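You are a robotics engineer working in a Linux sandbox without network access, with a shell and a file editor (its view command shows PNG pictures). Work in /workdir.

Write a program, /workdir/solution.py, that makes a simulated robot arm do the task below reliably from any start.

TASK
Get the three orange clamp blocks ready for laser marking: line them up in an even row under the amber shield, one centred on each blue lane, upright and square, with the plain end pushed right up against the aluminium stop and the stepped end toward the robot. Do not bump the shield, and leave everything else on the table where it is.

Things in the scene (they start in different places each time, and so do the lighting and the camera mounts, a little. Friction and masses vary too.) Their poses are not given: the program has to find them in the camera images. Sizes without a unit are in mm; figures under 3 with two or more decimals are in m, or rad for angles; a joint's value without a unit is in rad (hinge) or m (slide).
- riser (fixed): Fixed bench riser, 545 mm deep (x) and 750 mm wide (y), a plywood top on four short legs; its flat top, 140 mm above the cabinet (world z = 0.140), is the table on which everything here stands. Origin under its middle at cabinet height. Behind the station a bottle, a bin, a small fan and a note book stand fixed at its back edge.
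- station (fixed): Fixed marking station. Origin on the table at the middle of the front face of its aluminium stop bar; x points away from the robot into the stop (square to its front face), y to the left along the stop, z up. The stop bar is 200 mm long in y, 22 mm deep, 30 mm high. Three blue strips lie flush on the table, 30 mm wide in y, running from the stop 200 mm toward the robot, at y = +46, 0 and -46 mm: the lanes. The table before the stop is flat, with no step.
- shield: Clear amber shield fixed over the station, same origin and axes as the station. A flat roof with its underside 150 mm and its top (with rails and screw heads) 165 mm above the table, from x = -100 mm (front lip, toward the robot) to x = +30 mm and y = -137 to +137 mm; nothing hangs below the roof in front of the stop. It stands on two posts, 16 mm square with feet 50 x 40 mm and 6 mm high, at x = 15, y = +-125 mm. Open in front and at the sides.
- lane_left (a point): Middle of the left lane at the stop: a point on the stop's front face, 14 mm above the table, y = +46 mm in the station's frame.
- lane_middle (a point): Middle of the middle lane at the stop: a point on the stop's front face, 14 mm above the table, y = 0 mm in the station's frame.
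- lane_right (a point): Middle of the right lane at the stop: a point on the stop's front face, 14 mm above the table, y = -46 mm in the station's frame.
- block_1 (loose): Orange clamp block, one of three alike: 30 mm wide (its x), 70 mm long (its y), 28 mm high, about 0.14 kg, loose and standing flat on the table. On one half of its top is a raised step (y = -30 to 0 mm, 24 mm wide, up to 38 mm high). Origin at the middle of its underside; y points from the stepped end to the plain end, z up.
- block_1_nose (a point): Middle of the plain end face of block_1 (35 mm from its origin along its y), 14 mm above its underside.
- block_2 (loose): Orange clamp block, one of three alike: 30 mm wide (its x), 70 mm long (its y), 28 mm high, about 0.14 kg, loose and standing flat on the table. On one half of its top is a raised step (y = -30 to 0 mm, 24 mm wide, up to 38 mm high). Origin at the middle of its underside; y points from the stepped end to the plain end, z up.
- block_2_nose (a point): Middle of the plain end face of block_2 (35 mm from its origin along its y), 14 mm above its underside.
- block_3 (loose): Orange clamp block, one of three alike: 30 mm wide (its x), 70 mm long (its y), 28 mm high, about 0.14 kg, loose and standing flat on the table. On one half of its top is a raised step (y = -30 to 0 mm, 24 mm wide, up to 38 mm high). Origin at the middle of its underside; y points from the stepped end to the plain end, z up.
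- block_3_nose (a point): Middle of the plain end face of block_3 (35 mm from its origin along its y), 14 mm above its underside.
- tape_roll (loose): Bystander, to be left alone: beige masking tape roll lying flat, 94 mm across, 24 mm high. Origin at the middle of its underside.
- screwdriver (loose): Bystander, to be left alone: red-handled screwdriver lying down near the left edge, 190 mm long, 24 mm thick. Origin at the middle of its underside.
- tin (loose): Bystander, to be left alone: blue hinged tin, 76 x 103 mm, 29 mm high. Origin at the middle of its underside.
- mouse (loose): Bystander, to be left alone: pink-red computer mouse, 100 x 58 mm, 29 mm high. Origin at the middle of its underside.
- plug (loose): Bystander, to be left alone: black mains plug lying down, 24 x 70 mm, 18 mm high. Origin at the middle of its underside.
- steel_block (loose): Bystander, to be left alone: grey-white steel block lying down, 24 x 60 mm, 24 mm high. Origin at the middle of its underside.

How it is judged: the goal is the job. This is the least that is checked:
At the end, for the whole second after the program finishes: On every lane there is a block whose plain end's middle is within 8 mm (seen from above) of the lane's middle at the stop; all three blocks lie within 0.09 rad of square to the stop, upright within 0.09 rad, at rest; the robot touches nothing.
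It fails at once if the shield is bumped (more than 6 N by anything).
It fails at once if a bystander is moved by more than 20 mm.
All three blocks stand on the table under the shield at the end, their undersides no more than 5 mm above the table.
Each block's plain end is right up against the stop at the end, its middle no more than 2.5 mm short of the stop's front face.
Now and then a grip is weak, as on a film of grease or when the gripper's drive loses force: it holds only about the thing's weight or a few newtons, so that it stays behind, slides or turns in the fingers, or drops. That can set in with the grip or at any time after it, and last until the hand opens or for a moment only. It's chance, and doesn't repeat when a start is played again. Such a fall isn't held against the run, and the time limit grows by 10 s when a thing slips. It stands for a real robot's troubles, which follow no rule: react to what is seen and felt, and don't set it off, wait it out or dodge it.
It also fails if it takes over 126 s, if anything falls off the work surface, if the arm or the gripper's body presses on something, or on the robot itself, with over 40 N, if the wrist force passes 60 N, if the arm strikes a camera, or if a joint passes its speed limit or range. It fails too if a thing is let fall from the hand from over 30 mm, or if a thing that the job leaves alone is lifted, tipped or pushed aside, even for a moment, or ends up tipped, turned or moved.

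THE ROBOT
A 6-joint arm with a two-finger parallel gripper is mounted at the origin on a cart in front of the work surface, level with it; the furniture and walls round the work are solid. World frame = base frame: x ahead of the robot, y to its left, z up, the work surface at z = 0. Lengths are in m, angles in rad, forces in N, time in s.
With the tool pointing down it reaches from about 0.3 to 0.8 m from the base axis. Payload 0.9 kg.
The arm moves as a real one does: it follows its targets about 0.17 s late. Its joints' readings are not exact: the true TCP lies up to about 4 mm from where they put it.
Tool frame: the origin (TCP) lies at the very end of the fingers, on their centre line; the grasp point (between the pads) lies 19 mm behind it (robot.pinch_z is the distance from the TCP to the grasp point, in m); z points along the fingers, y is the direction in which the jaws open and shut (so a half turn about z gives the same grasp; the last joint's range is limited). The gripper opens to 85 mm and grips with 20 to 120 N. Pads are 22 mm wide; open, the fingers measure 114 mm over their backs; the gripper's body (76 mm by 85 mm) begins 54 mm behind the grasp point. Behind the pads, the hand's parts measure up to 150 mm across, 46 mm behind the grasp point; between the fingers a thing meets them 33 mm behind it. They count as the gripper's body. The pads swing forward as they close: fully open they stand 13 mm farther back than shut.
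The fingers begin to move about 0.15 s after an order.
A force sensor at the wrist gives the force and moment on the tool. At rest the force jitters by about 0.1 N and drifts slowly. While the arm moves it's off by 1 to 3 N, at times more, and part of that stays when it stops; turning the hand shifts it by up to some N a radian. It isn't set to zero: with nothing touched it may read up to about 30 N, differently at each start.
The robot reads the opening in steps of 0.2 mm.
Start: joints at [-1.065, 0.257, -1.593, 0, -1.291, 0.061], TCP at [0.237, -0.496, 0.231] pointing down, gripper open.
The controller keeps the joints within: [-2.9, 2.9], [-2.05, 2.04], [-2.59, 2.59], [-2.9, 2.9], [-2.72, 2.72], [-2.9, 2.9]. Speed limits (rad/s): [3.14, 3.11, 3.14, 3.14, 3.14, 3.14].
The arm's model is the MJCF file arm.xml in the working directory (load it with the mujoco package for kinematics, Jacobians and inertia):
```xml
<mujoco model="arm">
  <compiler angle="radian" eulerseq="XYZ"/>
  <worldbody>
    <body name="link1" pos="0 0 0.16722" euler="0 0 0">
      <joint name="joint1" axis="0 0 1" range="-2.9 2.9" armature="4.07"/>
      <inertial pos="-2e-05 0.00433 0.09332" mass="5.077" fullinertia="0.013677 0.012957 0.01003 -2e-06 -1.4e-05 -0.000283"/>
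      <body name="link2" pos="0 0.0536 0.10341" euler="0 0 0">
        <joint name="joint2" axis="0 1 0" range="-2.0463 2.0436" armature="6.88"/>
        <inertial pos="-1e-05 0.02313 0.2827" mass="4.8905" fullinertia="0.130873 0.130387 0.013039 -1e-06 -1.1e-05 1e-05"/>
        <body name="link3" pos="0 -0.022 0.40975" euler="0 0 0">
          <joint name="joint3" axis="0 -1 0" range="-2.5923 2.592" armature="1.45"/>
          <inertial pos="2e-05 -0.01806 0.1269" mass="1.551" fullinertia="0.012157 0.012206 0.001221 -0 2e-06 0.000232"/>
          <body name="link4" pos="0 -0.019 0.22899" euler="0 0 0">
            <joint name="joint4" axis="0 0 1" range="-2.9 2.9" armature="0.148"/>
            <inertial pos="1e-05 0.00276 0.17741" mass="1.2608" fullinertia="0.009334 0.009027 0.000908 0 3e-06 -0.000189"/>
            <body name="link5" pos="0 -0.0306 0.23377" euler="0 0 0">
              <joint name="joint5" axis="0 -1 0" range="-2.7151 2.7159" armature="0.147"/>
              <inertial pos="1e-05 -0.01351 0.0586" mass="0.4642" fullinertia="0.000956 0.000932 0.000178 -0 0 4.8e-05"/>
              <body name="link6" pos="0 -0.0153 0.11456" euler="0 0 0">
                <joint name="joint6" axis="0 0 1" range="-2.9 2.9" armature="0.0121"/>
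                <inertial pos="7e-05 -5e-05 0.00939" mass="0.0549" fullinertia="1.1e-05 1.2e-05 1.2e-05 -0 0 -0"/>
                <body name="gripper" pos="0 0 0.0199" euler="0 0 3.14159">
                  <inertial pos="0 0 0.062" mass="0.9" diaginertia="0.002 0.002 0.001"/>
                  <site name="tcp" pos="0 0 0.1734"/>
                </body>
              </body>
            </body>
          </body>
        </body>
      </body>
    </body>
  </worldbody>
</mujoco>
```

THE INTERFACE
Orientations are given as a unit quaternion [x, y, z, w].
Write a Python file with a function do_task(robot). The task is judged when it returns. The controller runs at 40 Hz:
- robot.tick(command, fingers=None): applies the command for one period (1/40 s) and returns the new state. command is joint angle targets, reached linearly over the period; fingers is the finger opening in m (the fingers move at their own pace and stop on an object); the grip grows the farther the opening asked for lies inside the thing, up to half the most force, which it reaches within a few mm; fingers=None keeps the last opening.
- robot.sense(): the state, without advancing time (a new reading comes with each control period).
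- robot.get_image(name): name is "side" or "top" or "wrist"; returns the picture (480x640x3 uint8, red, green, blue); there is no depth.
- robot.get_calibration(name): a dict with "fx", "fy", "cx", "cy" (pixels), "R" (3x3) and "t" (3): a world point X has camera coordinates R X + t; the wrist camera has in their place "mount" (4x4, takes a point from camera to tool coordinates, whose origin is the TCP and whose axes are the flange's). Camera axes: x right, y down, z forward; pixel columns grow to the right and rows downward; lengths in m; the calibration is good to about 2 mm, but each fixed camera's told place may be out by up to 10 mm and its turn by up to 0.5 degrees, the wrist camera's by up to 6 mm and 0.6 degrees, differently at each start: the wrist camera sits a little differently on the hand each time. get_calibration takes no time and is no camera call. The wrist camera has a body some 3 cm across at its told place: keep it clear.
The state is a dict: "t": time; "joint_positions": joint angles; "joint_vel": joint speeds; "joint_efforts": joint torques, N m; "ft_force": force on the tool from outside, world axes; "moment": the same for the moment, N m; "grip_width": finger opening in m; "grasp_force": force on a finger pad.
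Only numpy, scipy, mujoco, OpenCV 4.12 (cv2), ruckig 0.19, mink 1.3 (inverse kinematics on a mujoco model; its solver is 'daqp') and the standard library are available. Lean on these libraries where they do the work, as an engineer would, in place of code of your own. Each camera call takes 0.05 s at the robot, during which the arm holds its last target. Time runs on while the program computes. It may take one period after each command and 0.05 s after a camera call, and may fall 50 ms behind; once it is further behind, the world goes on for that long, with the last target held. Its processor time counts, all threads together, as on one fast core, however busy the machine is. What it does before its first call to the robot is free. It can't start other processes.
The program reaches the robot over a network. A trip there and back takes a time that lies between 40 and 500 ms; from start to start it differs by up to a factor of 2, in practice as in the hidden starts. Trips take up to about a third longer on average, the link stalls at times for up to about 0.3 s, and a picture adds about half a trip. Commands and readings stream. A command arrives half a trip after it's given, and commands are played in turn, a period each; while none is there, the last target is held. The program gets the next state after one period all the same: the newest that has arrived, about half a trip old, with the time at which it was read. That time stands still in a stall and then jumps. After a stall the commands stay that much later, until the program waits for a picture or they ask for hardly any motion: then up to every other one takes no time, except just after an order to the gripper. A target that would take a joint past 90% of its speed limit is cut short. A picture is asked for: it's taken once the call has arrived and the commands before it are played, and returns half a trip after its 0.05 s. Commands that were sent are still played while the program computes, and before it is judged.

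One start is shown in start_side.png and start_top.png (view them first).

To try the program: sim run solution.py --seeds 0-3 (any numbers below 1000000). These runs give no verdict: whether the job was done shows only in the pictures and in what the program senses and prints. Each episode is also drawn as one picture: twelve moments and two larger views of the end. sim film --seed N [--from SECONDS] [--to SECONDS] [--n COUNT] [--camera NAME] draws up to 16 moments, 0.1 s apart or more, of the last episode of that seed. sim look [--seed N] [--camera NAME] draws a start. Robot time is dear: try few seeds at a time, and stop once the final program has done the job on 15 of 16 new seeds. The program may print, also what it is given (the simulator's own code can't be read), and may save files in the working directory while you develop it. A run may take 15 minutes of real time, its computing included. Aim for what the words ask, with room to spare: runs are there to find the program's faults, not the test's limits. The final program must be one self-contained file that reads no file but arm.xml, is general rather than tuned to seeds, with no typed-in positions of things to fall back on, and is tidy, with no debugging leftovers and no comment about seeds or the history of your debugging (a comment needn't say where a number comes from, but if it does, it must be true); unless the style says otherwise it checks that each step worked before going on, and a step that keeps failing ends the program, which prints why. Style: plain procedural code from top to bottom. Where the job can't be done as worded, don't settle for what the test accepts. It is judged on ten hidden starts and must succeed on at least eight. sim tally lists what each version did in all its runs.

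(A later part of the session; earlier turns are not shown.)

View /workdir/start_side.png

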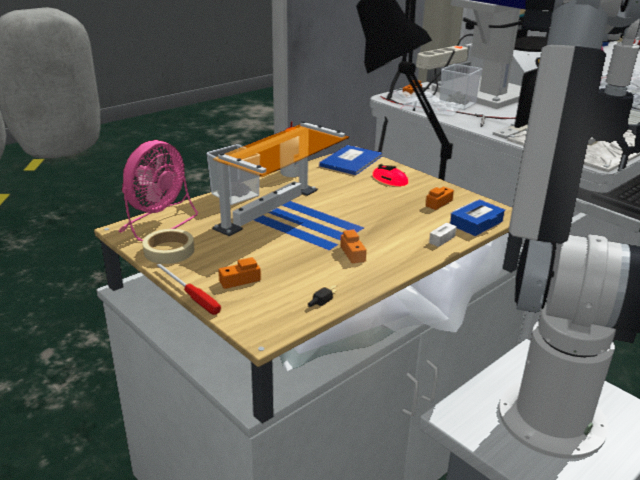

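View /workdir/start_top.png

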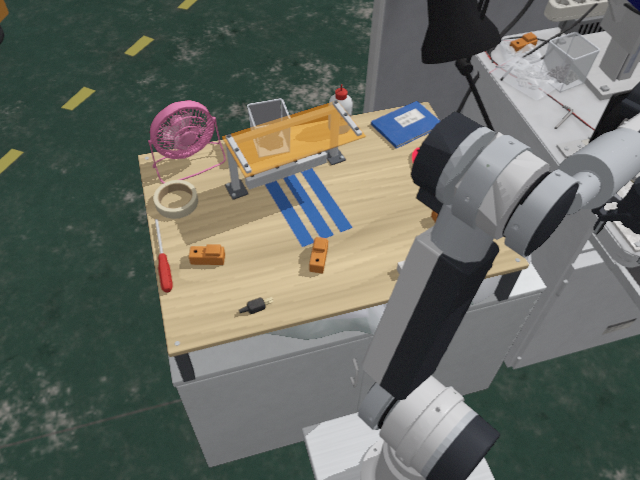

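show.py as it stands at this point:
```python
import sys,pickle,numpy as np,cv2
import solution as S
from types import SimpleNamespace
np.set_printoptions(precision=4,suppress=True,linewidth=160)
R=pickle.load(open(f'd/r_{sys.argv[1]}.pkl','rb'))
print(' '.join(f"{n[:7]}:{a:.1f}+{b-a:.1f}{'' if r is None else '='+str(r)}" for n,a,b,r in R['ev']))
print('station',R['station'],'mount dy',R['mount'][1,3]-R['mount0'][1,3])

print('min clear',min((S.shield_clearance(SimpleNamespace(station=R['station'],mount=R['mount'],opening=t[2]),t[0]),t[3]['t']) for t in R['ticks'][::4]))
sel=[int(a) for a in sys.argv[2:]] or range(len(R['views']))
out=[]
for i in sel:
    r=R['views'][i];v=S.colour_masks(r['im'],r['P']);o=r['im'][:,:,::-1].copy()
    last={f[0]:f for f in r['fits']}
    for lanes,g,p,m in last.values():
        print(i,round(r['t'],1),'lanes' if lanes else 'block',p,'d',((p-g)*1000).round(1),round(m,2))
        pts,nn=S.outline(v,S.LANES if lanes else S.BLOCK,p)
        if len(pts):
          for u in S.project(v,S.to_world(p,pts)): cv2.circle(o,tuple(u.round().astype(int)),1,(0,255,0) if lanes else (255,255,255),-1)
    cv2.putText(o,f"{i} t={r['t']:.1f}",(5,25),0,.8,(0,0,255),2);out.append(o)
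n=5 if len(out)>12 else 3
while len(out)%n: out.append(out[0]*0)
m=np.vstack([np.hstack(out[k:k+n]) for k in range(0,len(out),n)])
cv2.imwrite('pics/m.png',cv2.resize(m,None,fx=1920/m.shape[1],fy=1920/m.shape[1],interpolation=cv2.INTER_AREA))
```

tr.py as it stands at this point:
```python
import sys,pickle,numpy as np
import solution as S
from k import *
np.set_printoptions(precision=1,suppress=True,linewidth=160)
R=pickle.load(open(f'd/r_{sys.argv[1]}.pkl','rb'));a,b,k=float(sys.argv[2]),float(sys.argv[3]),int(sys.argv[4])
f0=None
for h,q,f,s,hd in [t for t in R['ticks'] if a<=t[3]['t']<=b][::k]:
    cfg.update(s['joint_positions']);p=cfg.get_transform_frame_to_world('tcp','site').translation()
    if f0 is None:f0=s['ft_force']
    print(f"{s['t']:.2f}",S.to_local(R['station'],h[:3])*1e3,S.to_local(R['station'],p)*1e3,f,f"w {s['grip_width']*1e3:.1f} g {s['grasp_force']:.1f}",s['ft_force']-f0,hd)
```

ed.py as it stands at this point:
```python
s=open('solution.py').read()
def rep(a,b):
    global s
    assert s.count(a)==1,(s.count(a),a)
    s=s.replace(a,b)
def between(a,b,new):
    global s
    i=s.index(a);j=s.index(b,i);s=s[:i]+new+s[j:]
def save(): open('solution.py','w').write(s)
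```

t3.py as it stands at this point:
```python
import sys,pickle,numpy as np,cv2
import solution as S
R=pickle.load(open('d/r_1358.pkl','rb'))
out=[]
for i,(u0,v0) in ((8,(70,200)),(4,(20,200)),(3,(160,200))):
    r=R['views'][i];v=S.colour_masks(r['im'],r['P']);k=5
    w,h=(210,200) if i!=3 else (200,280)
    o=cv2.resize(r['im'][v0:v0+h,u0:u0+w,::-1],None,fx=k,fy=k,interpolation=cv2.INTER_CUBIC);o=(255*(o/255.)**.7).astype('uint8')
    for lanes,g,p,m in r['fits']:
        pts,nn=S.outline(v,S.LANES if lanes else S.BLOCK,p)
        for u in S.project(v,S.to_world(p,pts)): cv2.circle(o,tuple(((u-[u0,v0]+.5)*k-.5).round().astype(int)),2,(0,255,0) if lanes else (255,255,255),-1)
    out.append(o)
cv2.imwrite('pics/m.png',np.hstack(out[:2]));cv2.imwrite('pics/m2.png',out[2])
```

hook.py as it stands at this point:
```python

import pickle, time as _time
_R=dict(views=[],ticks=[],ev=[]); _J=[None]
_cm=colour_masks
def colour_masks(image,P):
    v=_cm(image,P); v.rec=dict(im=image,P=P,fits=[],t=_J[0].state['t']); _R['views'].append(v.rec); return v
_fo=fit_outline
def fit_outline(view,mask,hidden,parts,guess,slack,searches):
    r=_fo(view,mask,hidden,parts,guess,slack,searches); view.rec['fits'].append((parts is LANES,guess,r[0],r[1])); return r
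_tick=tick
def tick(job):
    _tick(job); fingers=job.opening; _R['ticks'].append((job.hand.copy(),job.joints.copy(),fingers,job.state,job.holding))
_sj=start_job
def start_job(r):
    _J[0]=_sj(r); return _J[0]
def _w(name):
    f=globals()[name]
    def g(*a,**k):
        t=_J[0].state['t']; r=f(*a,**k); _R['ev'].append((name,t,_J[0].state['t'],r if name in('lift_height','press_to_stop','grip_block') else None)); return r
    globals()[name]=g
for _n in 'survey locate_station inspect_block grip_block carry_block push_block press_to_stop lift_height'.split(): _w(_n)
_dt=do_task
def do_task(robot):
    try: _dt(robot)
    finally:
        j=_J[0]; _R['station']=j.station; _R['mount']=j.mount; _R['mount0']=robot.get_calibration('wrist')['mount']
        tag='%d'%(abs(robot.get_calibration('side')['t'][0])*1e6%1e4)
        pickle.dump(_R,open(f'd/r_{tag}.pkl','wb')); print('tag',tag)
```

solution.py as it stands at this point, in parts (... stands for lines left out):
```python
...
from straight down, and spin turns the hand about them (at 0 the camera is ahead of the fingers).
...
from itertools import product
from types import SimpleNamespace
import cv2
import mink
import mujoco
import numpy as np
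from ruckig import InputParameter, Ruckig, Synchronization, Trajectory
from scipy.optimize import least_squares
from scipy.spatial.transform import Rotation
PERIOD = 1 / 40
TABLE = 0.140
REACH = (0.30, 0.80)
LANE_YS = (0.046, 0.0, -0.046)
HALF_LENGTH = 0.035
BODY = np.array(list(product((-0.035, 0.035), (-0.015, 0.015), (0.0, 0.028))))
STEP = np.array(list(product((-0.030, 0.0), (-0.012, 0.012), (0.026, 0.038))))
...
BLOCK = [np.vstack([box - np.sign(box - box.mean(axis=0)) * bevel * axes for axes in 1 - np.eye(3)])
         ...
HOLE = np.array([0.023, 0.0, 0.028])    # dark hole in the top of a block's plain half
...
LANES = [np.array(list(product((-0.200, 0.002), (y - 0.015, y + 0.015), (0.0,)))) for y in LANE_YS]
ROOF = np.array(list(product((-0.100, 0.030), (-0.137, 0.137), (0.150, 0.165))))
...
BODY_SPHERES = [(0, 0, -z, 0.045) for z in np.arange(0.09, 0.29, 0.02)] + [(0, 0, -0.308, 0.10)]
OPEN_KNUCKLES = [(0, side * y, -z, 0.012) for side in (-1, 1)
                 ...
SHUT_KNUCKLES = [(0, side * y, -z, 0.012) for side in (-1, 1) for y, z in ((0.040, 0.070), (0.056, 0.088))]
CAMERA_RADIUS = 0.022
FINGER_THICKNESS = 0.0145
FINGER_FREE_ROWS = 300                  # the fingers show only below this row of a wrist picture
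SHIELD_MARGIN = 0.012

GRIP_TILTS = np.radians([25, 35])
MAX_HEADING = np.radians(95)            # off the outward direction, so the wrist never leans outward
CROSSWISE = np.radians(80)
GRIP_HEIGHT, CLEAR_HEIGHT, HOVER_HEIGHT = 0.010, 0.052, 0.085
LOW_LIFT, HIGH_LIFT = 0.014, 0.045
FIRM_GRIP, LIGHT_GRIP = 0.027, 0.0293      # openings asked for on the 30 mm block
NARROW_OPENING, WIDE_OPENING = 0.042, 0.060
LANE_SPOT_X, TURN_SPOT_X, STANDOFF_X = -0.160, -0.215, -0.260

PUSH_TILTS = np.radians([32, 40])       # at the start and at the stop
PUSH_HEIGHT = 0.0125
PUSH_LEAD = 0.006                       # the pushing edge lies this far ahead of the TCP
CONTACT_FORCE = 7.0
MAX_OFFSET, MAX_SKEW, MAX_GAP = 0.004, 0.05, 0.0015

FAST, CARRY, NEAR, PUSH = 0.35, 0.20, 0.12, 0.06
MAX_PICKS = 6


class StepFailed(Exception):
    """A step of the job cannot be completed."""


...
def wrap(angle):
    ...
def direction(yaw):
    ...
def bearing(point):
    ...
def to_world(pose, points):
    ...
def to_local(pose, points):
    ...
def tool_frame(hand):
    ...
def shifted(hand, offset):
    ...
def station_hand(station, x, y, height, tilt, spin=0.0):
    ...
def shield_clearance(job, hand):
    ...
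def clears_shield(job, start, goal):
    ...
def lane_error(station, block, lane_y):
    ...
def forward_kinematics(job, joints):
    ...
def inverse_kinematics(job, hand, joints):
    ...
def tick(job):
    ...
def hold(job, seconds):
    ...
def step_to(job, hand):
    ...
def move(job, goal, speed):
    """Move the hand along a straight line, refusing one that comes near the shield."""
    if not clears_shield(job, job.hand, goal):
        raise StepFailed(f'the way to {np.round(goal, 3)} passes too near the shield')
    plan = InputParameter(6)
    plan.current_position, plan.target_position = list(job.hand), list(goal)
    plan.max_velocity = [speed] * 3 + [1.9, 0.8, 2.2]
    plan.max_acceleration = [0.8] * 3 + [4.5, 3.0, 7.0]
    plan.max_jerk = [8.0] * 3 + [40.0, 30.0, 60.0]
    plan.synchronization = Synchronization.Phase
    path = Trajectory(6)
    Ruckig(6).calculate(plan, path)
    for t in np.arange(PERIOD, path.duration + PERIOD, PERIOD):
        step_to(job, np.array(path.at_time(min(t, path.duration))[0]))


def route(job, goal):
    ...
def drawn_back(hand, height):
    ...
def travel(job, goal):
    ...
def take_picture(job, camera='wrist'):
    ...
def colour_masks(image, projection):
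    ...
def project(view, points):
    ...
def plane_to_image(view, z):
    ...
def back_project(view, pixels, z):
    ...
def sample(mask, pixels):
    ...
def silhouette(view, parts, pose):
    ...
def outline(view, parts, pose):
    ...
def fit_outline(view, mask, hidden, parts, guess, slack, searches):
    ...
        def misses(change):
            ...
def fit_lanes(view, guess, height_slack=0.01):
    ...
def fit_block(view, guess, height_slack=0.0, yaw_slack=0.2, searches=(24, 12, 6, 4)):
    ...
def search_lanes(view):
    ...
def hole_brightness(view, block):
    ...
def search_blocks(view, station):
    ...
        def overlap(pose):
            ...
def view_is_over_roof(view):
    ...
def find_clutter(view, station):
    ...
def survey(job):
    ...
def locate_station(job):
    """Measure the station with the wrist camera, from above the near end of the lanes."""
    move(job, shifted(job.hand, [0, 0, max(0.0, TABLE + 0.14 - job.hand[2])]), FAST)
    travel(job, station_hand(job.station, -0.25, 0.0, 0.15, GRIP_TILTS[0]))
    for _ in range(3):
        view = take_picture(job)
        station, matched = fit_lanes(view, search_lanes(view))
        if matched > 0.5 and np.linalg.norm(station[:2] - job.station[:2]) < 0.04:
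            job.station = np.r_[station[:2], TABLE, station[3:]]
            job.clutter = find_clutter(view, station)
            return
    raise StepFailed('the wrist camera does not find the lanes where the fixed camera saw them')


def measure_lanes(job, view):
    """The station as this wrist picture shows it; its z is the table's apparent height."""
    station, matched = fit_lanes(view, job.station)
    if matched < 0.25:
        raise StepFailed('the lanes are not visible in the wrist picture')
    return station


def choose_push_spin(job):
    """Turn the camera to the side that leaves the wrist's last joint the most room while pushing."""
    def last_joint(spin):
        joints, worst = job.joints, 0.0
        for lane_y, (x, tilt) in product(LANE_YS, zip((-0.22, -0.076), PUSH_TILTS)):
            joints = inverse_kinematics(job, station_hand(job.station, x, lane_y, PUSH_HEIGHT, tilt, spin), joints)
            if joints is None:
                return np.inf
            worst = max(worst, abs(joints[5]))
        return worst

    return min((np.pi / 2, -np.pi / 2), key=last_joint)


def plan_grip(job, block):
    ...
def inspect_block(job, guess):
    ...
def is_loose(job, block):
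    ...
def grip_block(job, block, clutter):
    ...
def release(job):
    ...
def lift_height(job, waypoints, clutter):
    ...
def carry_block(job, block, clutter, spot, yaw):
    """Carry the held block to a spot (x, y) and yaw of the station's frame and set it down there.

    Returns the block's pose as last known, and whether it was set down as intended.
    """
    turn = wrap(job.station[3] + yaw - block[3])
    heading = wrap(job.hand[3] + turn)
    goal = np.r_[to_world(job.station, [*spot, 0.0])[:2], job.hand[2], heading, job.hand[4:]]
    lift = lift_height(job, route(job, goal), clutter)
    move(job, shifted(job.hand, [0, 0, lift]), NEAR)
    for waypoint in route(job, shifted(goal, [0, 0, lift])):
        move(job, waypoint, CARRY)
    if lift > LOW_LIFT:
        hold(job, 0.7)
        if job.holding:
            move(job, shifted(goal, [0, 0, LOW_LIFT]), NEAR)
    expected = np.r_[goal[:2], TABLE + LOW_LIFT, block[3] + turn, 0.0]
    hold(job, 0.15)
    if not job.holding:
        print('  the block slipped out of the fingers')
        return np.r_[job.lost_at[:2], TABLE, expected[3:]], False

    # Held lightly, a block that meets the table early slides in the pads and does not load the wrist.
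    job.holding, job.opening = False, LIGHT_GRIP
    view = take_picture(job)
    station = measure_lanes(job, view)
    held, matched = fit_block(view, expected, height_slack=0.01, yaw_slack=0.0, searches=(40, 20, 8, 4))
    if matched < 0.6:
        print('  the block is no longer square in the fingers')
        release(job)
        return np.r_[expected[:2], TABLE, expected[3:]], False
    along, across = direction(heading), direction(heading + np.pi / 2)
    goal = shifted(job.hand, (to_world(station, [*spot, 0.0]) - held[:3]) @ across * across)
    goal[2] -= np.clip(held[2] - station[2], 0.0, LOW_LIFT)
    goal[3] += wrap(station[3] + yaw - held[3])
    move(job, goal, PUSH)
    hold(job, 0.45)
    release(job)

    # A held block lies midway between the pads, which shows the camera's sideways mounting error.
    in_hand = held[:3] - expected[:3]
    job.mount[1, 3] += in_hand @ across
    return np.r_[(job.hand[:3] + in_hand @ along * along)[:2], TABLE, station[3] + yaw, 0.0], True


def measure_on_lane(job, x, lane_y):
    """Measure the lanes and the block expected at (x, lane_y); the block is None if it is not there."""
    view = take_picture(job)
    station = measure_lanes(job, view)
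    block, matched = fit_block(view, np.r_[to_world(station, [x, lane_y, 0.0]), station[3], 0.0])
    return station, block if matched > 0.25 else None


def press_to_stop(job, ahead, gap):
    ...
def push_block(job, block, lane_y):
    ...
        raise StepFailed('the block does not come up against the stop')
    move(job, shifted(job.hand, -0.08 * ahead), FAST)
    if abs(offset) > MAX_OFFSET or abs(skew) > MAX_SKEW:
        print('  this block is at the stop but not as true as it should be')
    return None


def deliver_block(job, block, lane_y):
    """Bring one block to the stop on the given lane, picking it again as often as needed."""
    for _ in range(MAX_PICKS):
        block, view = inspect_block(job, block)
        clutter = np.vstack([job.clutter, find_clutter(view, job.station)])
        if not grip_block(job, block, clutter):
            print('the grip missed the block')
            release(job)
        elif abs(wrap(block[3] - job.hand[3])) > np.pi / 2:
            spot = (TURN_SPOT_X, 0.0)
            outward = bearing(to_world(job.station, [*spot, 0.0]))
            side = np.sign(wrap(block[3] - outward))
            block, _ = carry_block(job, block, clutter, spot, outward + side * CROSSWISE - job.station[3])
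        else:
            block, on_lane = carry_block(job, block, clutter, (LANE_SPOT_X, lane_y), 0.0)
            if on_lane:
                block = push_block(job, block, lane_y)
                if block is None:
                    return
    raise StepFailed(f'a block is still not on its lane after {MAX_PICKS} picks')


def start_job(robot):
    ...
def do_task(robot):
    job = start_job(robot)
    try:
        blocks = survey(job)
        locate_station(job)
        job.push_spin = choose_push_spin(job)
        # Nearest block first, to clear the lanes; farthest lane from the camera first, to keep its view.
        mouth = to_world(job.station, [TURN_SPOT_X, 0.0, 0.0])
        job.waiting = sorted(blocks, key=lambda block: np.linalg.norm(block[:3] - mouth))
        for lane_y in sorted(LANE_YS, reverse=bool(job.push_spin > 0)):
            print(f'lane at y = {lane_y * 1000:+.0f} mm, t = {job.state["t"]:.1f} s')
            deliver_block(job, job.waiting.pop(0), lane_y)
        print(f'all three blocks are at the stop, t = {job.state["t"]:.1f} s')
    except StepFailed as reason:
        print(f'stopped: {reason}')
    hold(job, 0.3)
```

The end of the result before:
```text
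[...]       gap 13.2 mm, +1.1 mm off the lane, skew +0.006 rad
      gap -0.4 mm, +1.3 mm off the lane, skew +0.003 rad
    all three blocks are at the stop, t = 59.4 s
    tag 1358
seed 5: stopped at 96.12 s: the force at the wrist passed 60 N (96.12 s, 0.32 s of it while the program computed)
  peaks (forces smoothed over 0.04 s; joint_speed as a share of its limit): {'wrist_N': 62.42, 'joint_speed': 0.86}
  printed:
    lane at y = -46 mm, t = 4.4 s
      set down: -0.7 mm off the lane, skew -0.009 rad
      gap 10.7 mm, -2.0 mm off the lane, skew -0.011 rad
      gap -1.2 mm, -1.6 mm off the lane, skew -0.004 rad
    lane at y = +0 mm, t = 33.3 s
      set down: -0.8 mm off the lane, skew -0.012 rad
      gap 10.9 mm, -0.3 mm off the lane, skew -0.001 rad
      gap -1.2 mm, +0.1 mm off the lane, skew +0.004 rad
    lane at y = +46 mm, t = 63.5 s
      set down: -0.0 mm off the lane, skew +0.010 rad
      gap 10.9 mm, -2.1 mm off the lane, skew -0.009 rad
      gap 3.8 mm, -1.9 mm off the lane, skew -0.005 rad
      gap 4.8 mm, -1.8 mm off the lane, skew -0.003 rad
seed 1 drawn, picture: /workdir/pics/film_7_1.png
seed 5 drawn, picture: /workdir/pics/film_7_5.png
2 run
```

```bash
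cd /workdir; ls -la d; python show.py 1358; python tr.py 1358 7 12 4
```

View /workdir/pics/film_7_5.png

View /workdir/pics/m.png

```text
total 30216
drwxr-xr-x 2 agent agent     4096 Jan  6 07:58 .
drwxr-xr-x 4 agent agent     4096 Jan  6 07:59 ..
-rw-r--r-- 1 agent agent      795 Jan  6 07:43 p0.pkl
-rw-r--r-- 1 agent agent   533560 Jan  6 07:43 p0_side.png
-rw-r--r-- 1 agent agent   459536 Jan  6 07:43 p0_top.png
-rw-r--r-- 1 agent agent   404734 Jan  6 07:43 p0_wrist.png
-rw-r--r-- 1 agent agent  8732048 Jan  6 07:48 p1.pkl
-rw-r--r-- 1 agent agent 16863176 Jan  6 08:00 r_1358.pkl
-rw-r--r-- 1 agent agent  3924966 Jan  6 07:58 r_9956.pkl
survey:0.0+0.3 locate_:0.3+3.6 inspect:3.9+1.8 grip_bl:5.7+2.2=True lift_he:7.9+0.0=0.014 carry_b:7.9+3.5 press_t:17.5+1.9=True push_bl:11.4+9.9 inspect:21.3+2.7 grip_bl:24.0+2.2=True lift_he:26.1+0.0=0.014 carry_b:26.1+4.2 press_t:36.4+2.0=True push_bl:30.4+10.0 inspect:40.4+2.7 grip_bl:43.1+2.1=True lift_he:45.2+0.0=0.014 carry_b:45.2+4.1 press_t:55.4+2.2=True push_bl:49.3+10.1
station [0.6852 0.0506 0.14   0.1879 0.    ] mount dy 0.0037821787227976696
min clear (np.float64(0.02103874246832138), 19.4333)
0 0.3 lanes [0.6815 0.0445 0.14   0.1802 0.    ] d [ -0.5  -1.4   0.  -19.8   0. ] 0.99
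0 0.3 block [0.4465 0.2405 0.14   8.8414 0.    ] d [  4.   -3.    0.  -59.8   0. ] 0.92
1 3.9 lanes [0.6852 0.0506 0.1407 0.1879 0.    ] d [  1.2  -1.2   0.7 -12.1   0. ] 1.0
2 5.7 block [ 0.4544 -0.0283  0.1393  6.0017  0.    ] d [ 0.1  0.  -0.7 -0.2  0. ] 1.0
3 10.2 lanes [0.6858 0.0512 0.1424 0.1897 0.    ] d [0.6 0.5 2.4 1.8 0. ] 0.98
3 10.2 block [0.5184 0.0696 0.1538 6.4711 0.    ] d [-1.1  3.6 -0.2  0.   0. ] 1.0
4 14.2 lanes [0.6873 0.0506 0.1437 0.1906 0.    ] d [ 2.1 -0.1  3.7  2.7  0. ] 0.99
4 14.2 block [0.5212 0.0654 0.1437 0.202  0.    ] d [ 0.   0.   0.  11.4  0. ] 1.0
5 17.5 lanes [0.6878 0.05   0.1433 0.1921 0.    ] d [ 2.6 -0.6  3.3  4.2  0. ] 1.0
5 17.5 block [0.6304 0.0871 0.1433 0.2014 0.    ] d [-2.5  0.9  0.   9.3  0. ] 1.0
6 20.6 lanes [0.6875 0.0498 0.1436 0.1923 0.    ] d [ 2.2 -0.8  3.6  4.4  0. ] 1.0
6 20.6 block [0.6438 0.0897 0.1436 0.2012 0.    ] d [-0.5  1.4  0.   8.9  0. ] 1.0
7 24.0 block [0.4521 0.2447 0.14   5.7274 0.    ] d [-0.   0.   0.  -0.4  0. ] 1.0
8 29.1 lanes [0.6859 0.0468 0.1418 0.1901 0.    ] d [ 0.6 -3.8  1.8  2.2  0. ] 0.98
8 29.1 block [0.5289 0.0212 0.1547 6.4711 0.    ] d [0.9 0.5 0.7 0.  0. ] 1.0
9 33.1 lanes [0.6867 0.0506 0.143  0.1918 0.    ] d [ 1.5 -0.1  3.   4.   0. ] 0.89
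9 33.1 block [0.5308 0.0193 0.143  0.1977 0.    ] d [ 0.2 -0.9  0.   5.9  0. ] 1.0
10 36.4 lanes [0.6874 0.05   0.1426 0.1927 0.    ] d [ 2.2 -0.6  2.6  4.8  0. ] 1.0
10 36.4 block [0.6388 0.0424 0.1426 0.2003 0.    ] d [-2.4  1.4  0.   7.6  0. ] 0.78
11 39.7 lanes [0.6869 0.0499 0.1428 0.1925 0.    ] d [ 1.7 -0.8  2.8  4.7  0. ] 1.0
11 39.7 block [0.6519 0.0451 0.1428 0.1987 0.    ] d [-0.6  1.9  0.   6.1  0. ] 0.78
12 43.1 block [ 0.4677 -0.2331  0.1403  0.2495  0.    ] d [-0.  -0.   0.3 -0.1  0. ] 1.0
13 48.1 lanes [0.6858 0.047  0.1416 0.1901 0.    ] d [ 0.6 -3.6  1.6  2.2  0. ] 0.99
13 48.1 block [ 0.5369 -0.0247  0.1539  0.1879  0.    ] d [ 0.3 -0.2 -0.1  0.   0. ] 0.98
14 52.1 lanes [0.6865 0.0508 0.1426 0.1924 0.    ] d [1.3 0.2 2.6 4.6 0. ] 0.97
14 52.1 block [ 0.5394 -0.0246  0.1426  0.2145  0.    ] d [ 0.8  0.3  0.  22.   0. ] 1.0
15 55.4 lanes [0.6865 0.0499 0.1427 0.1937 0.    ] d [ 1.3 -0.7  2.7  5.8  0. ] 0.98
15 55.4 block [ 0.6479 -0.0036  0.1427  0.1999  0.    ] d [-1.3  0.6  0.   6.2  0. ] 0.79
16 58.7 lanes [0.6855 0.0489 0.1432 0.1926 0.    ] d [ 0.3 -1.7  3.2  4.7  0. ] 1.0
16 58.7 block [ 0.6602 -0.0017  0.1432  0.1956  0.    ] d [0.2 1.2 0.  3.  0. ] 0.8
7.00 [-241.5  -34.4   10. ] [-250.4  -29.5   33.2] 0.06 w 59.9 g 0.0 [0. 0. 0.] False
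7.09 [-241.5  -34.4   10. ] [-246.8  -31.7   22.8] 0.027 w 59.9 g 0.0 [-0.1  0.3 -0.5] False
7.18 [-241.5  -34.4   10. ] [-244.3  -33.3   14.8] 0.027 w 59.9 g 0.0 [-0.4  0.3 -1.1] False
7.28 [-241.5  -34.4   10. ] [-242.9  -34.1   11.2] 0.027 w 59.9 g 0.0 [ 0.  -0.3 -0.6] False
7.37 [-241.5  -34.4   10. ] [-242.   -34.3   10.6] 0.027 w 59.9 g 0.0 [-0.3 -0.   0.2] False
7.50 [-241.5  -34.4   10. ] [-241.4  -34.3   10.7] 0.027 w 59.5 g 0.0 [-0.3  0.1  0.1] False
7.60 [-241.5  -34.4   10. ] [-241.4  -34.3   10.5] 0.027 w 45.6 g 0.0 [-0.3  0.2 -0.1] False
7.70 [-241.5  -34.4   10. ] [-241.3  -34.5   10.4] 0.027 w 30.6 g 0.6 [-1.  -0.9  1.1] False
7.73 [-241.5  -34.4   10. ] [-241.   -34.5   10.6] 0.027 w 28.9 g 61.8 [-2.7  0.6  8.6] False
7.88 [-241.5  -34.4   10. ] [-241.   -34.5   10.6] 0.027 w 28.9 g 61.7 [-2.8  1.2  8.6] False
8.00 [-241.5  -34.4   10.6] [-241.   -34.5   10.6] 0.027 w 28.9 g 61.7 [-2.9  1.2  8.8] True
8.08 [-241.5  -34.4   15.8] [-241.   -34.5   10.6] 0.027 w 28.9 g 61.7 [-2.8  1.1  8.7] True
8.18 [-241.5  -34.4   22.3] [-241.   -34.5   10.6] 0.027 w 28.9 g 61.7 [-2.7  1.2  8.6] True
8.31 [-241.5  -34.4   24. ] [-241.   -34.5   10.6] 0.027 w 28.9 g 61.7 [-2.9  1.2  8.7] True
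8.37 [-241.   -33.9   24. ] [-241.   -34.5   10.6] 0.027 w 28.9 g 61.7 [-3.   1.2  8.7] True
8.49 [-235.8  -28.8   24. ] [-242.2  -34.7   10.6] 0.027 w 28.9 g 60.5 [ 1.   0.3 -0.4] True
8.58 [-223.7  -16.9   24. ] [-244.4  -34.7   13.3] 0.027 w 28.9 g 60.5 [-0.5  0.4 -2.6] True
8.68 [-206.9   -0.3   24. ] [-242.8  -34.7   19.3] 0.027 w 28.9 g 60.5 [ 0.1  0.1 -1.9] True
8.79 [-189.6   16.8   24. ] [-241.7  -34.5   22.3] 0.027 w 28.9 g 60.5 [-0.1  0.3 -2. ] True
8.90 [-173.6   32.6   24. ] [-238.4  -31.9   24.6] 0.027 w 28.9 g 60.5 [-0.8 -0.8 -2.2] True
8.99 [-163.5   42.6   24. ] [-230.9  -24.6   25.7] 0.027 w 28.9 g 60.5 [-0.5 -0.5 -2.1] True
9.09 [-160.1   45.9   24. ] [-218.1  -12.2   25.9] 0.027 w 28.9 g 60.4 [-0.7 -0.3 -2.5] True
9.19 [-160.   46.   24.] [-203.     2.7   25.7] 0.027 w 28.9 g 60.4 [ 0.6  0.7 -1.1] True
9.30 [-160.   46.   24.] [-188.4   17.2   25.4] 0.027 w 28.9 g 60.4 [ 0.3  1.  -2. ] True
9.38 [-160.   46.   24.] [-178.7   26.7   25.5] 0.0293 w 28.9 g 60.3 [-0.4 -0.1 -2.2] False
9.48 [-160.   46.   24.] [-168.2   36.9   25.2] 0.0293 w 28.9 g 60.3 [ 0.4  1.1 -2.3] False
9.60 [-160.   46.   24.] [-163.1   41.8   25. ] 0.0293 w 28.9 g 60.3 [ 0.   1.1 -1.7] False
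9.70 [-160.   46.   24.] [-161.6   43.7   24.9] 0.0293 w 28.9 g 60.3 [ 0.2  0.7 -1.6] False
10.30 [-160.    45.6   22.7] [-160.    46.    24.1] 0.0293 w 29.3 g 29.9 [-0.3  0.3 -2. ] False
10.40 [-160.    43.8   17.2] [-160.   46.   24.] 0.0293 w 29.3 g 29.9 [-0.2  0.4 -2. ] False
10.47 [-160.    42.5   12.9] [-160.   46.   24.] 0.0293 w 29.3 g 29.9 [-0.3  0.4 -2. ] False
10.53 [-160.    42.4   12.6] [-160.1   46.    23.9] 0.0293 w 29.3 g 29.9 [-0.2  0.3 -2. ] False
10.69 [-160.    42.4   12.6] [-159.4   46.1   23.7] 0.0293 w 29.3 g 29.9 [-0.4  0.1 -1.8] False
10.80 [-160.    42.4   12.6] [-157.5   46.3   21.8] 0.0293 w 29.3 g 29.9 [ 0.   1.  -1.4] False
10.91 [-160.    42.4   12.6] [-158.    44.9   16.9] 0.0293 w 29.3 g 29.9 [ 0.1  0.7 -2. ] False
10.99 [-160.    42.4   12.6] [-159.    43.8   14.3] 0.0293 w 29.3 g 29.9 [ 0.1  0.4 -2.1] False
11.10 [-160.    42.4   12.6] [-159.4   43.    13.3] 0.042 w 29.3 g 29.9 [ 0.   0.7 -2. ] False
11.19 [-160.    42.4   12.6] [-159.5   42.8   13.1] 0.042 w 29.3 g 29.9 [ 0.   0.8 -2. ] False
11.28 [-160.    42.4   12.6] [-159.7   42.5   13. ] 0.042 w 29.3 g 29.9 [-0.   0.6 -2.1] False
11.35 [-160.    42.4   12.6] [-159.8   42.5   12.8] 0.042 w 29.3 g 29.9 [ 0.1  0.6 -2.1] False
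11.48 [-160.6   42.4   12.6] [-159.7   42.4   12.9] 0.042 w 32.9 g 0.0 [0.3 0.5 0.2] False
11.55 [-166.7   42.4   12.5] [-159.6   42.4   12.9] 0.042 w 41.4 g 0.0 [ 0.1  0.5 -0.3] False
11.66 [-180.9   42.4   12.5] [-159.6   42.4   12.9] 0.042 w 42.0 g 0.0 [ 0.2  0.4 -0.2] False
11.79 [-199.5   42.4   12.5] [-159.7   42.4   12.9] 0.042 w 42.0 g 0.0 [ 0.1  0.4 -0.4] False
11.90 [-214.8   42.4   12.5] [-159.9   42.4   12.7] 0.042 w 42.0 g 0.0 [0.3 0.7 0.3] False
12.00 [-222.3   42.4   12.5] [-163.6   42.3   10.1] 0.042 w 42.0 g 0.0 [ 1.1  0.1 -0.8] False
```

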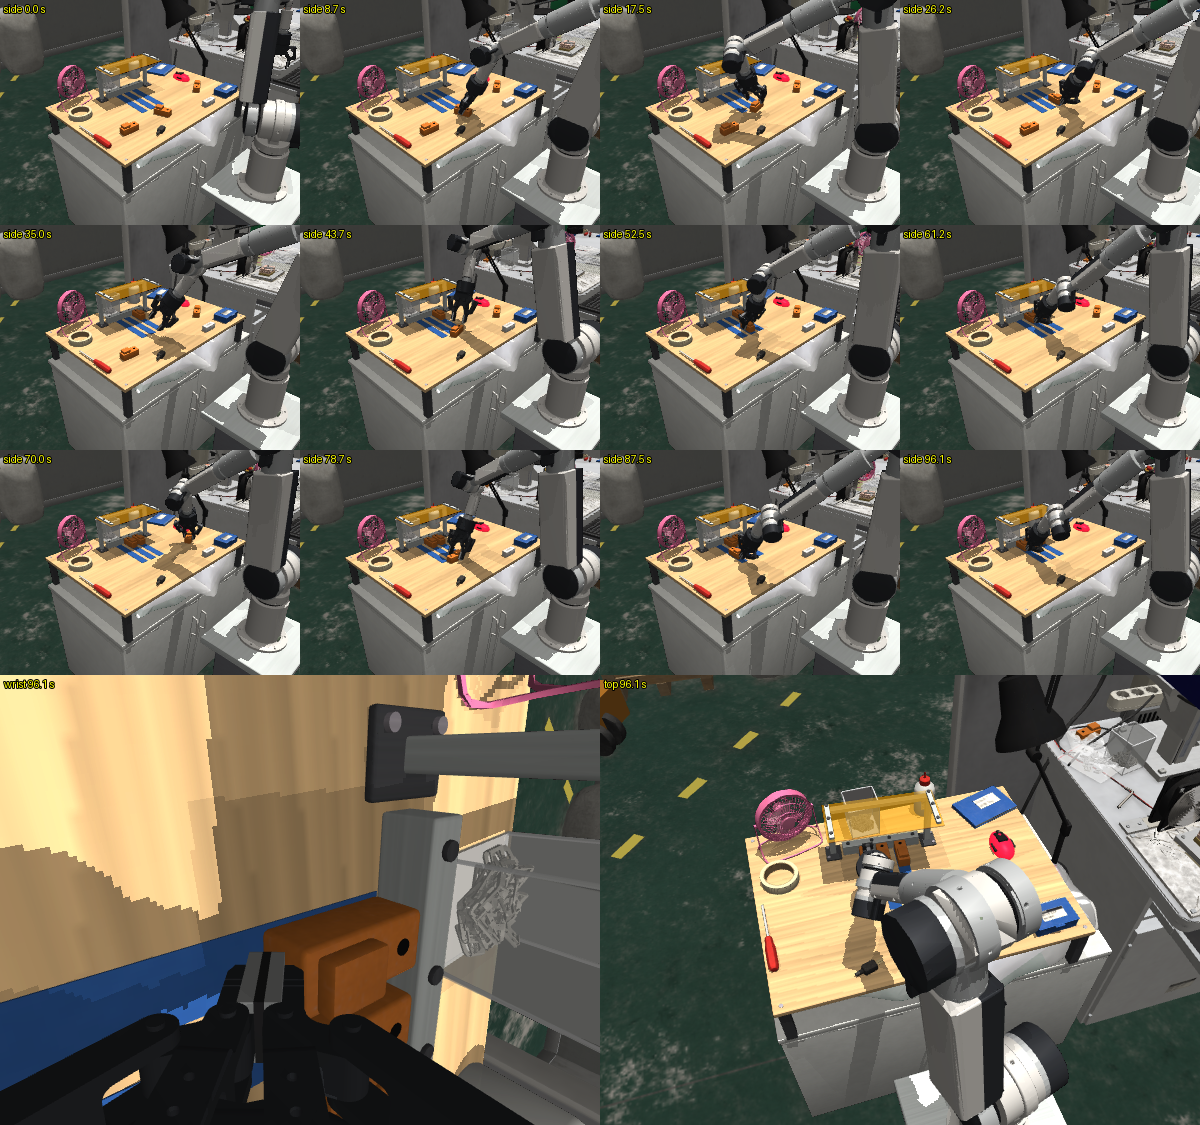

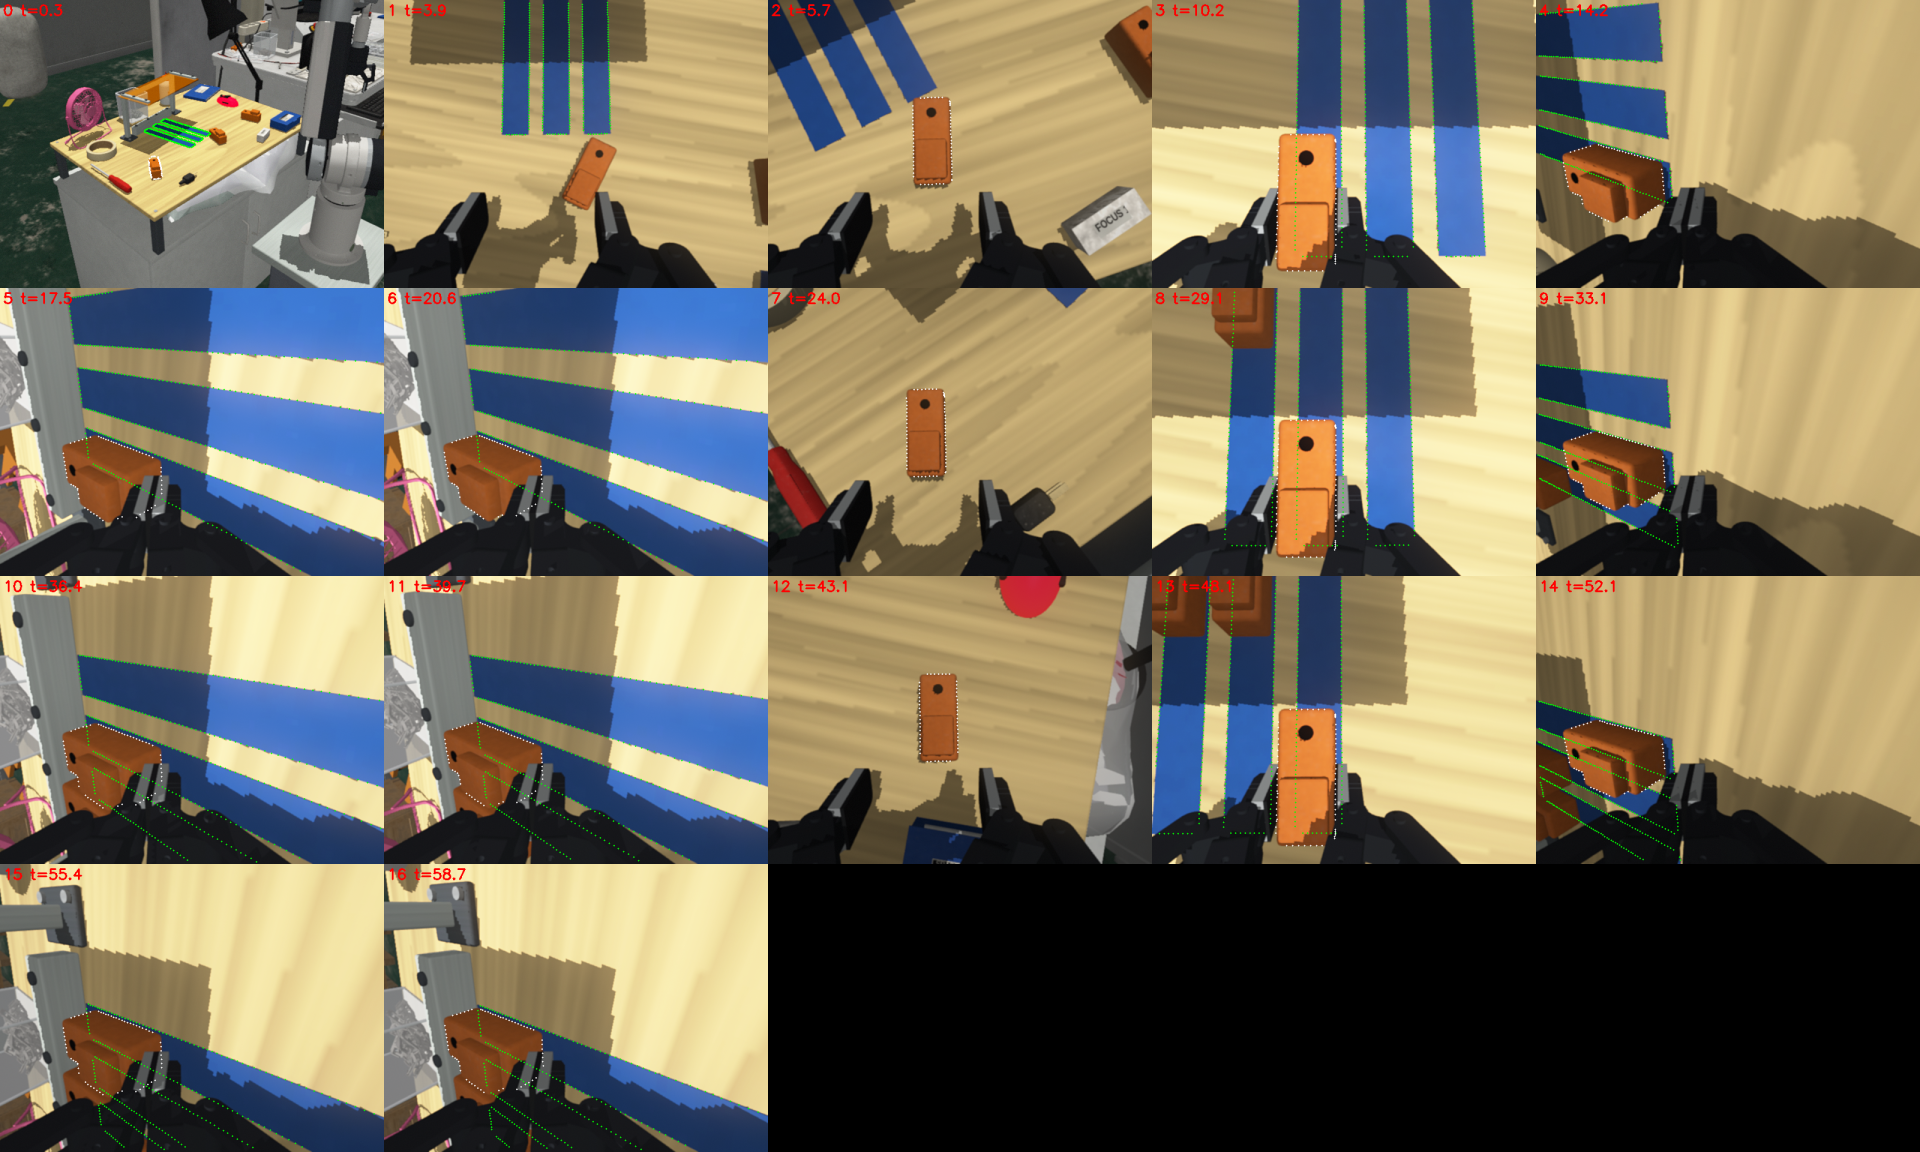

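```bash
cd /workdir; python - <<'E'
import pickle,numpy as np
R=pickle.load(open('d/r_1358.pkl','rb'))
q=np.array([t[1] for t in R['ticks']]);v=np.abs(np.diff(q,axis=0))*40
for i in np.argsort(-v.max(1))[:200:25]: print(R['ticks'][i][3]['t'],v[i].round(2),R['ticks'][i][0].round(2))
from ed import *
rep("0.027, 0.0293 ","0.027, 0.0295 ")
rep("PUSH_HEIGHT = 0.0125","PUSH_HEIGHT = 0.014")
rep("np.clip(held[2] - station[2], 0.0, LOW_LIFT)","np.clip(held[2] - station[2] + 0.001, 0.0, LOW_LIFT)")
between("def measure_lanes","def choose_push_spin",'''def measure_lanes(view, guess):
    """The station as this wrist picture shows it; its z is the table's apparent height."""
    station, matched = fit_lanes(view, guess)
    if matched < 0.4:
        raise StepFailed('the lanes are not visible in the wrist picture')
    return station


''')
rep("    station = measure_lanes(job, view)\n    held","    station = measure_lanes(view, job.station)\n    held")
between("def measure_on_lane","def deliver_block",'''def measure_on_lane(job, station, x, lane_y):
    """Measure the lanes and the block expected at (x, lane_y); the block is None if it is not there."""
    view = take_picture(job)
    station = measure_lanes(view, station)
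    block, matched = fit_block(view, np.r_[to_world(station, [x, lane_y, 0.0]), station[3], 0.0])
    return station, block if matched > 0.45 else None


def measure_at_stop(job, gap, lane_y):
    """Gap, offset and skew of the block near the stop.

    Blocks come to hide the ends of the lanes, so each measurement starts from the one before.
    """
    job.station_at_stop, block = measure_on_lane(job, job.station_at_stop, -HALF_LENGTH - gap, lane_y)
    if block is None:
        raise StepFailed('the block is not on its lane after the push')
    return lane_error(job.station_at_stop, block, lane_y)


def creep_to_stop(job, ahead, distance):
    """Creep ahead by up to `distance` until the stop is felt, then back off; True if it is felt."""
    free_force = job.state['ft_force']
    limit = job.hand[:3] @ ahead + distance
    for _ in range(round(8.0 / PERIOD)):
        felt = (free_force - job.state['ft_force']) @ ahead > CONTACT_FORCE
        # The readings come late and the arm is stiff, so the target may lead them only a little.
        reached = forward_kinematics(job, job.state['joint_positions'])[:3, 3] @ ahead
        target = job.hand[:3] @ ahead
        if felt or reached > limit:
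            break
        step_to(job, shifted(job.hand, CREEP * PERIOD * ahead if target < reached + 0.0015 else 0.0))
    move(job, shifted(job.hand, -0.004 * ahead), PUSH)
    return felt


def push_along_lane(job, block, lane_y):
    """Push a block that was set down on its lane to just short of the stop.

    Returns None when that is done, or the block's pose if it stands badly and must be picked again.
    """
    behind = np.r_[block[:2], TABLE + PUSH_HEIGHT, job.hand[3:]]
    behind = shifted(behind, -(HALF_LENGTH + 0.028) * direction(job.station[3]))
    move(job, behind, CARRY)
    job.opening = 0.0
    move(job, np.r_[behind[:4], PUSH_TILTS[0], job.push_spin], CARRY)
    station, seen = measure_on_lane(job, job.station_at_stop, to_local(job.station, block[:3])[0], lane_y)
    if seen is None:
        print('  the block is not where it was set down')
        return block
    offset, skew = to_local(station, seen[:3])[1] - lane_y, wrap(seen[3] - station[3])
    print(f'  set down {offset * 1000:+.1f} mm off the lane, skew {skew:+.3f} rad')
    if abs(offset) > MAX_OFFSET or abs(skew) > 2 * MAX_SKEW:
        return np.r_[seen[:2], TABLE, seen[3:]]
    run = -to_local(station, job.hand[:3])[0] - 2 * HALF_LENGTH - PUSH_LEAD - SHORT_OF_STOP
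    goal = job.hand[:3] + run * direction(station[3]) - offset * direction(station[3] + np.pi / 2)
    move(job, np.r_[goal, station[3], PUSH_TILTS[1], job.push_spin], PUSH)
    return None


def seat_block(job, lane_y):
    """Press the block against the stop, check that it is there, and withdraw; True if it stands true."""
    ahead = direction(job.hand[3])
    gap, _, _ = measure_at_stop(job, SHORT_OF_STOP, lane_y)
    move(job, shifted(job.hand, np.clip(gap - 0.003, 0.0, SHORT_OF_STOP) * ahead), PUSH)
    for _ in range(3):
        felt = creep_to_stop(job, ahead, 0.012)
        gap, offset, skew = measure_at_stop(job, 0.0, lane_y)
        print(f'  gap {gap * 1000:+.1f} mm, {offset * 1000:+.1f} mm off the lane, skew {skew:+.3f} rad')
        if felt and gap < MAX_GAP:
            move(job, shifted(job.hand, -0.08 * ahead), FAST)
            return abs(offset) < MAX_OFFSET and abs(skew) < MAX_SKEW
    raise StepFailed('the block does not come up against the stop')


''')
rep("def deliver_block(job, block, lane_y):\n    \"\"\"Bring one block to the stop on the given lane,","def deliver_block(job, block, lane_y):\n    \"\"\"Bring one block along its lane to just short of the stop,")
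rep("block = push_block(","block = push_along_lane(")
rep("FAST, CARRY, NEAR, PUSH = 0.35, 0.20, 0.12, 0.06","FAST, CARRY, NEAR, PUSH, CREEP = 0.35, 0.20, 0.12, 0.06, 0.003")
rep("CONTACT_FORCE = 7.0","SHORT_OF_STOP = 0.012\nCONTACT_FORCE = 7.0")
rep("            job.station = np.r_[station[:2], TABLE, station[3:]]\n","            job.station = job.station_at_stop = np.r_[station[:2], TABLE, station[3:]]\n")
rep('''            deliver_block(job, job.waiting.pop(0), lane_y)
''','''            deliver_block(job, job.waiting.pop(0), lane_y)
            if not seat_block(job, lane_y):
                print('  warning: this block is at the stop, but off centre or askew')
''')
rep("    plan.max_velocity = [speed] * 3 + [1.9, 0.8, 2.2]\n","""    turns = np.abs(goal - job.hand)[[3, 5]] + 1e-6       # heading and spin share the last joint's speed
    heading_speed, spin_speed = np.maximum(TURN_SPEED * turns / turns.sum(), 0.1)
    plan.max_velocity = [speed] * 3 + [heading_speed, 0.8, spin_speed]
""")
rep("MAX_PICKS = 6","TURN_SPEED = 1.9\nMAX_PICKS = 6")
save()
h=open('hook.py').read()
h=h.replace("push_block press_to_stop","push_along_lane seat_block creep_to_stop").replace("'press_to_stop'","'creep_to_stop'")
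h=h.replace("    try: _dt(robot)\n","""    try:
        _dt(robot); j=_J[0]
        if j.state['t']<118 and not j.waiting and j.opening==0:
            travel(j,station_hand(j.station,-.2,0,.055,.6)); move(j,station_hand(j.station,-.17,0,.02,.68),FAST)
            v=take_picture(j); st=measure_lanes(v,j.station_at_stop); o=[]
            for y in LANE_YS:
                b,m=fit_block(v,np.r_[to_world(st,[-.035,y,0]),st[3],0]); o.append(f'{(to_local(st,b[:3])[1]-y)*1e3:+.1f}/{wrap(b[3]-st[3]):+.3f}({m:.1f})')
            print('EVAL L,M,R',*o)
""")
open('hook.py','w').write(h)
E
cat solution.py hook.py > dev.py; sim run dev.py --seeds 5,12,21,22
```

```text
41.4583 [1.03 0.14 0.4  0.19 0.92 3.15] [ 0.48 -0.07  0.2   0.2   0.61  1.06]
12.5167 [0.   0.09 0.13 0.01 0.22 2.19] [0.46 0.05 0.15 0.19 0.47 0.46]
31.5167 [0.02 0.08 0.12 0.11 0.2  2.08] [0.47 0.   0.15 0.19 0.48 0.52]
50.4417 [0.05 0.07 0.11 0.19 0.18 2.  ] [ 0.48 -0.04  0.15  0.19  0.47  0.46]
12.875 [0.   0.07 0.11 0.01 0.19 1.9 ] [0.46 0.05 0.15 0.19 0.54 1.28]
4.2917 [0.31 0.07 0.43 0.72 0.34 1.65] [ 0.43 -0.01  0.28  0.07  0.44  0.  ]
4.5417 [0.22 0.08 0.26 0.59 0.12 1.4 ] [ 0.42 -0.02  0.24 -0.22  0.44  0.  ]
50.875 [0.03 0.04 0.06 0.16 0.1  1.22] [ 0.48 -0.04  0.15  0.19  0.55  1.41]
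seed 5: ran (101.98 s, 0.53 s of it while the program computed)
  peaks (forces smoothed over 0.04 s; joint_speed as a share of its limit): {'wrist_N': 25.23, 'joint_speed': 0.86}
  printed:
    lane at y = -46 mm, t = 4.5 s
      set down -0.5 mm off the lane, skew -0.013 rad
      gap -1.3 mm, -1.7 mm off the lane, skew -0.003 rad
    lane at y = +0 mm, t = 33.8 s
      set down -0.4 mm off the lane, skew -0.012 rad
      gap -1.3 mm, -0.9 mm off the lane, skew -0.001 rad
    lane at y = +46 mm, t = 65.1 s
      set down -0.2 mm off the lane, skew -0.005 rad
      gap -1.1 mm, -1.4 mm off the lane, skew -0.005 rad
    all three blocks are at the stop, t = 96.8 s
    EVAL L,M,R -0.7/+0.004(1.0) -0.5/-0.002(1.0) -1.5/-0.015(1.0)
    tag 9956
seed 12: ran (76.96 s, 0.52 s of it while the program computed)
  peaks (forces smoothed over 0.04 s; joint_speed as a share of its limit): {'wrist_N': 26.96, 'joint_speed': 0.86}
  printed:
    lane at y = -46 mm, t = 4.1 s
      set down -0.2 mm off the lane, skew -0.005 rad
      gap -1.9 mm, -0.6 mm off the lane, skew -0.005 rad
    lane at y = +0 mm, t = 21.8 s
      set down -0.1 mm off the lane, skew -0.016 rad
      gap -1.8 mm, -0.2 mm off the lane, skew -0.000 rad
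    lane at y = +46 mm, t = 51.3 s
      set down +1.1 mm off the lane, skew -0.007 rad
      gap -1.4 mm, +0.1 mm off the lane, skew +0.001 rad
    all three blocks are at the stop, t = 72.0 s
    EVAL L,M,R +0.5/+0.021(1.0) -0.3/-0.006(1.0) -0.7/-0.017(1.0)
    tag 5736
seed 21: ran (30.31 s, 0.16 s of it while the program computed)
  peaks (forces smoothed over 0.04 s; joint_speed as a share of its limit): {'wrist_N': 16.71, 'joint_speed': 0.87}
  printed:
    lane at y = -46 mm, t = 3.9 s
      set down -0.0 mm off the lane, skew -0.021 rad
      gap -10.1 mm, -0.7 mm off the lane, skew -0.006 rad
    stopped: the way to [ 0.591 -0.012  0.154 -0.156  0.698 -1.571] passes too near the shield
    tag 2913
seed 22: stopped at 6.22 s: the program stopped with an error, or used up its computing time (6.22 s, 0.32 s of it while the program computed)
  peaks (forces smoothed over 0.04 s; joint_speed as a share of its limit): {'wrist_N': 0.93, 'joint_speed': 0.31}
  printed:
    Traceback (most recent call last):
      File "/workdir/dev.py", line 726, in do_task
        if j.state['t']<118 and not j.waiting and j.opening==0:
                                    ^^^^^^^^^
    AttributeError: 'types.SimpleNamespace' object has no attribute 'waiting'
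    stopped: the wrist camera does not find the lanes where the fixed camera saw them
    tag 8992
seed 5 drawn, picture: /workdir/pics/film_11_5.png
seed 12 drawn, picture: /workdir/pics/film_11_12.png
seed 21 drawn, picture: /workdir/pics/film_11_21.png
seed 22 drawn, picture: /workdir/pics/film_11_22.png
4 run
```

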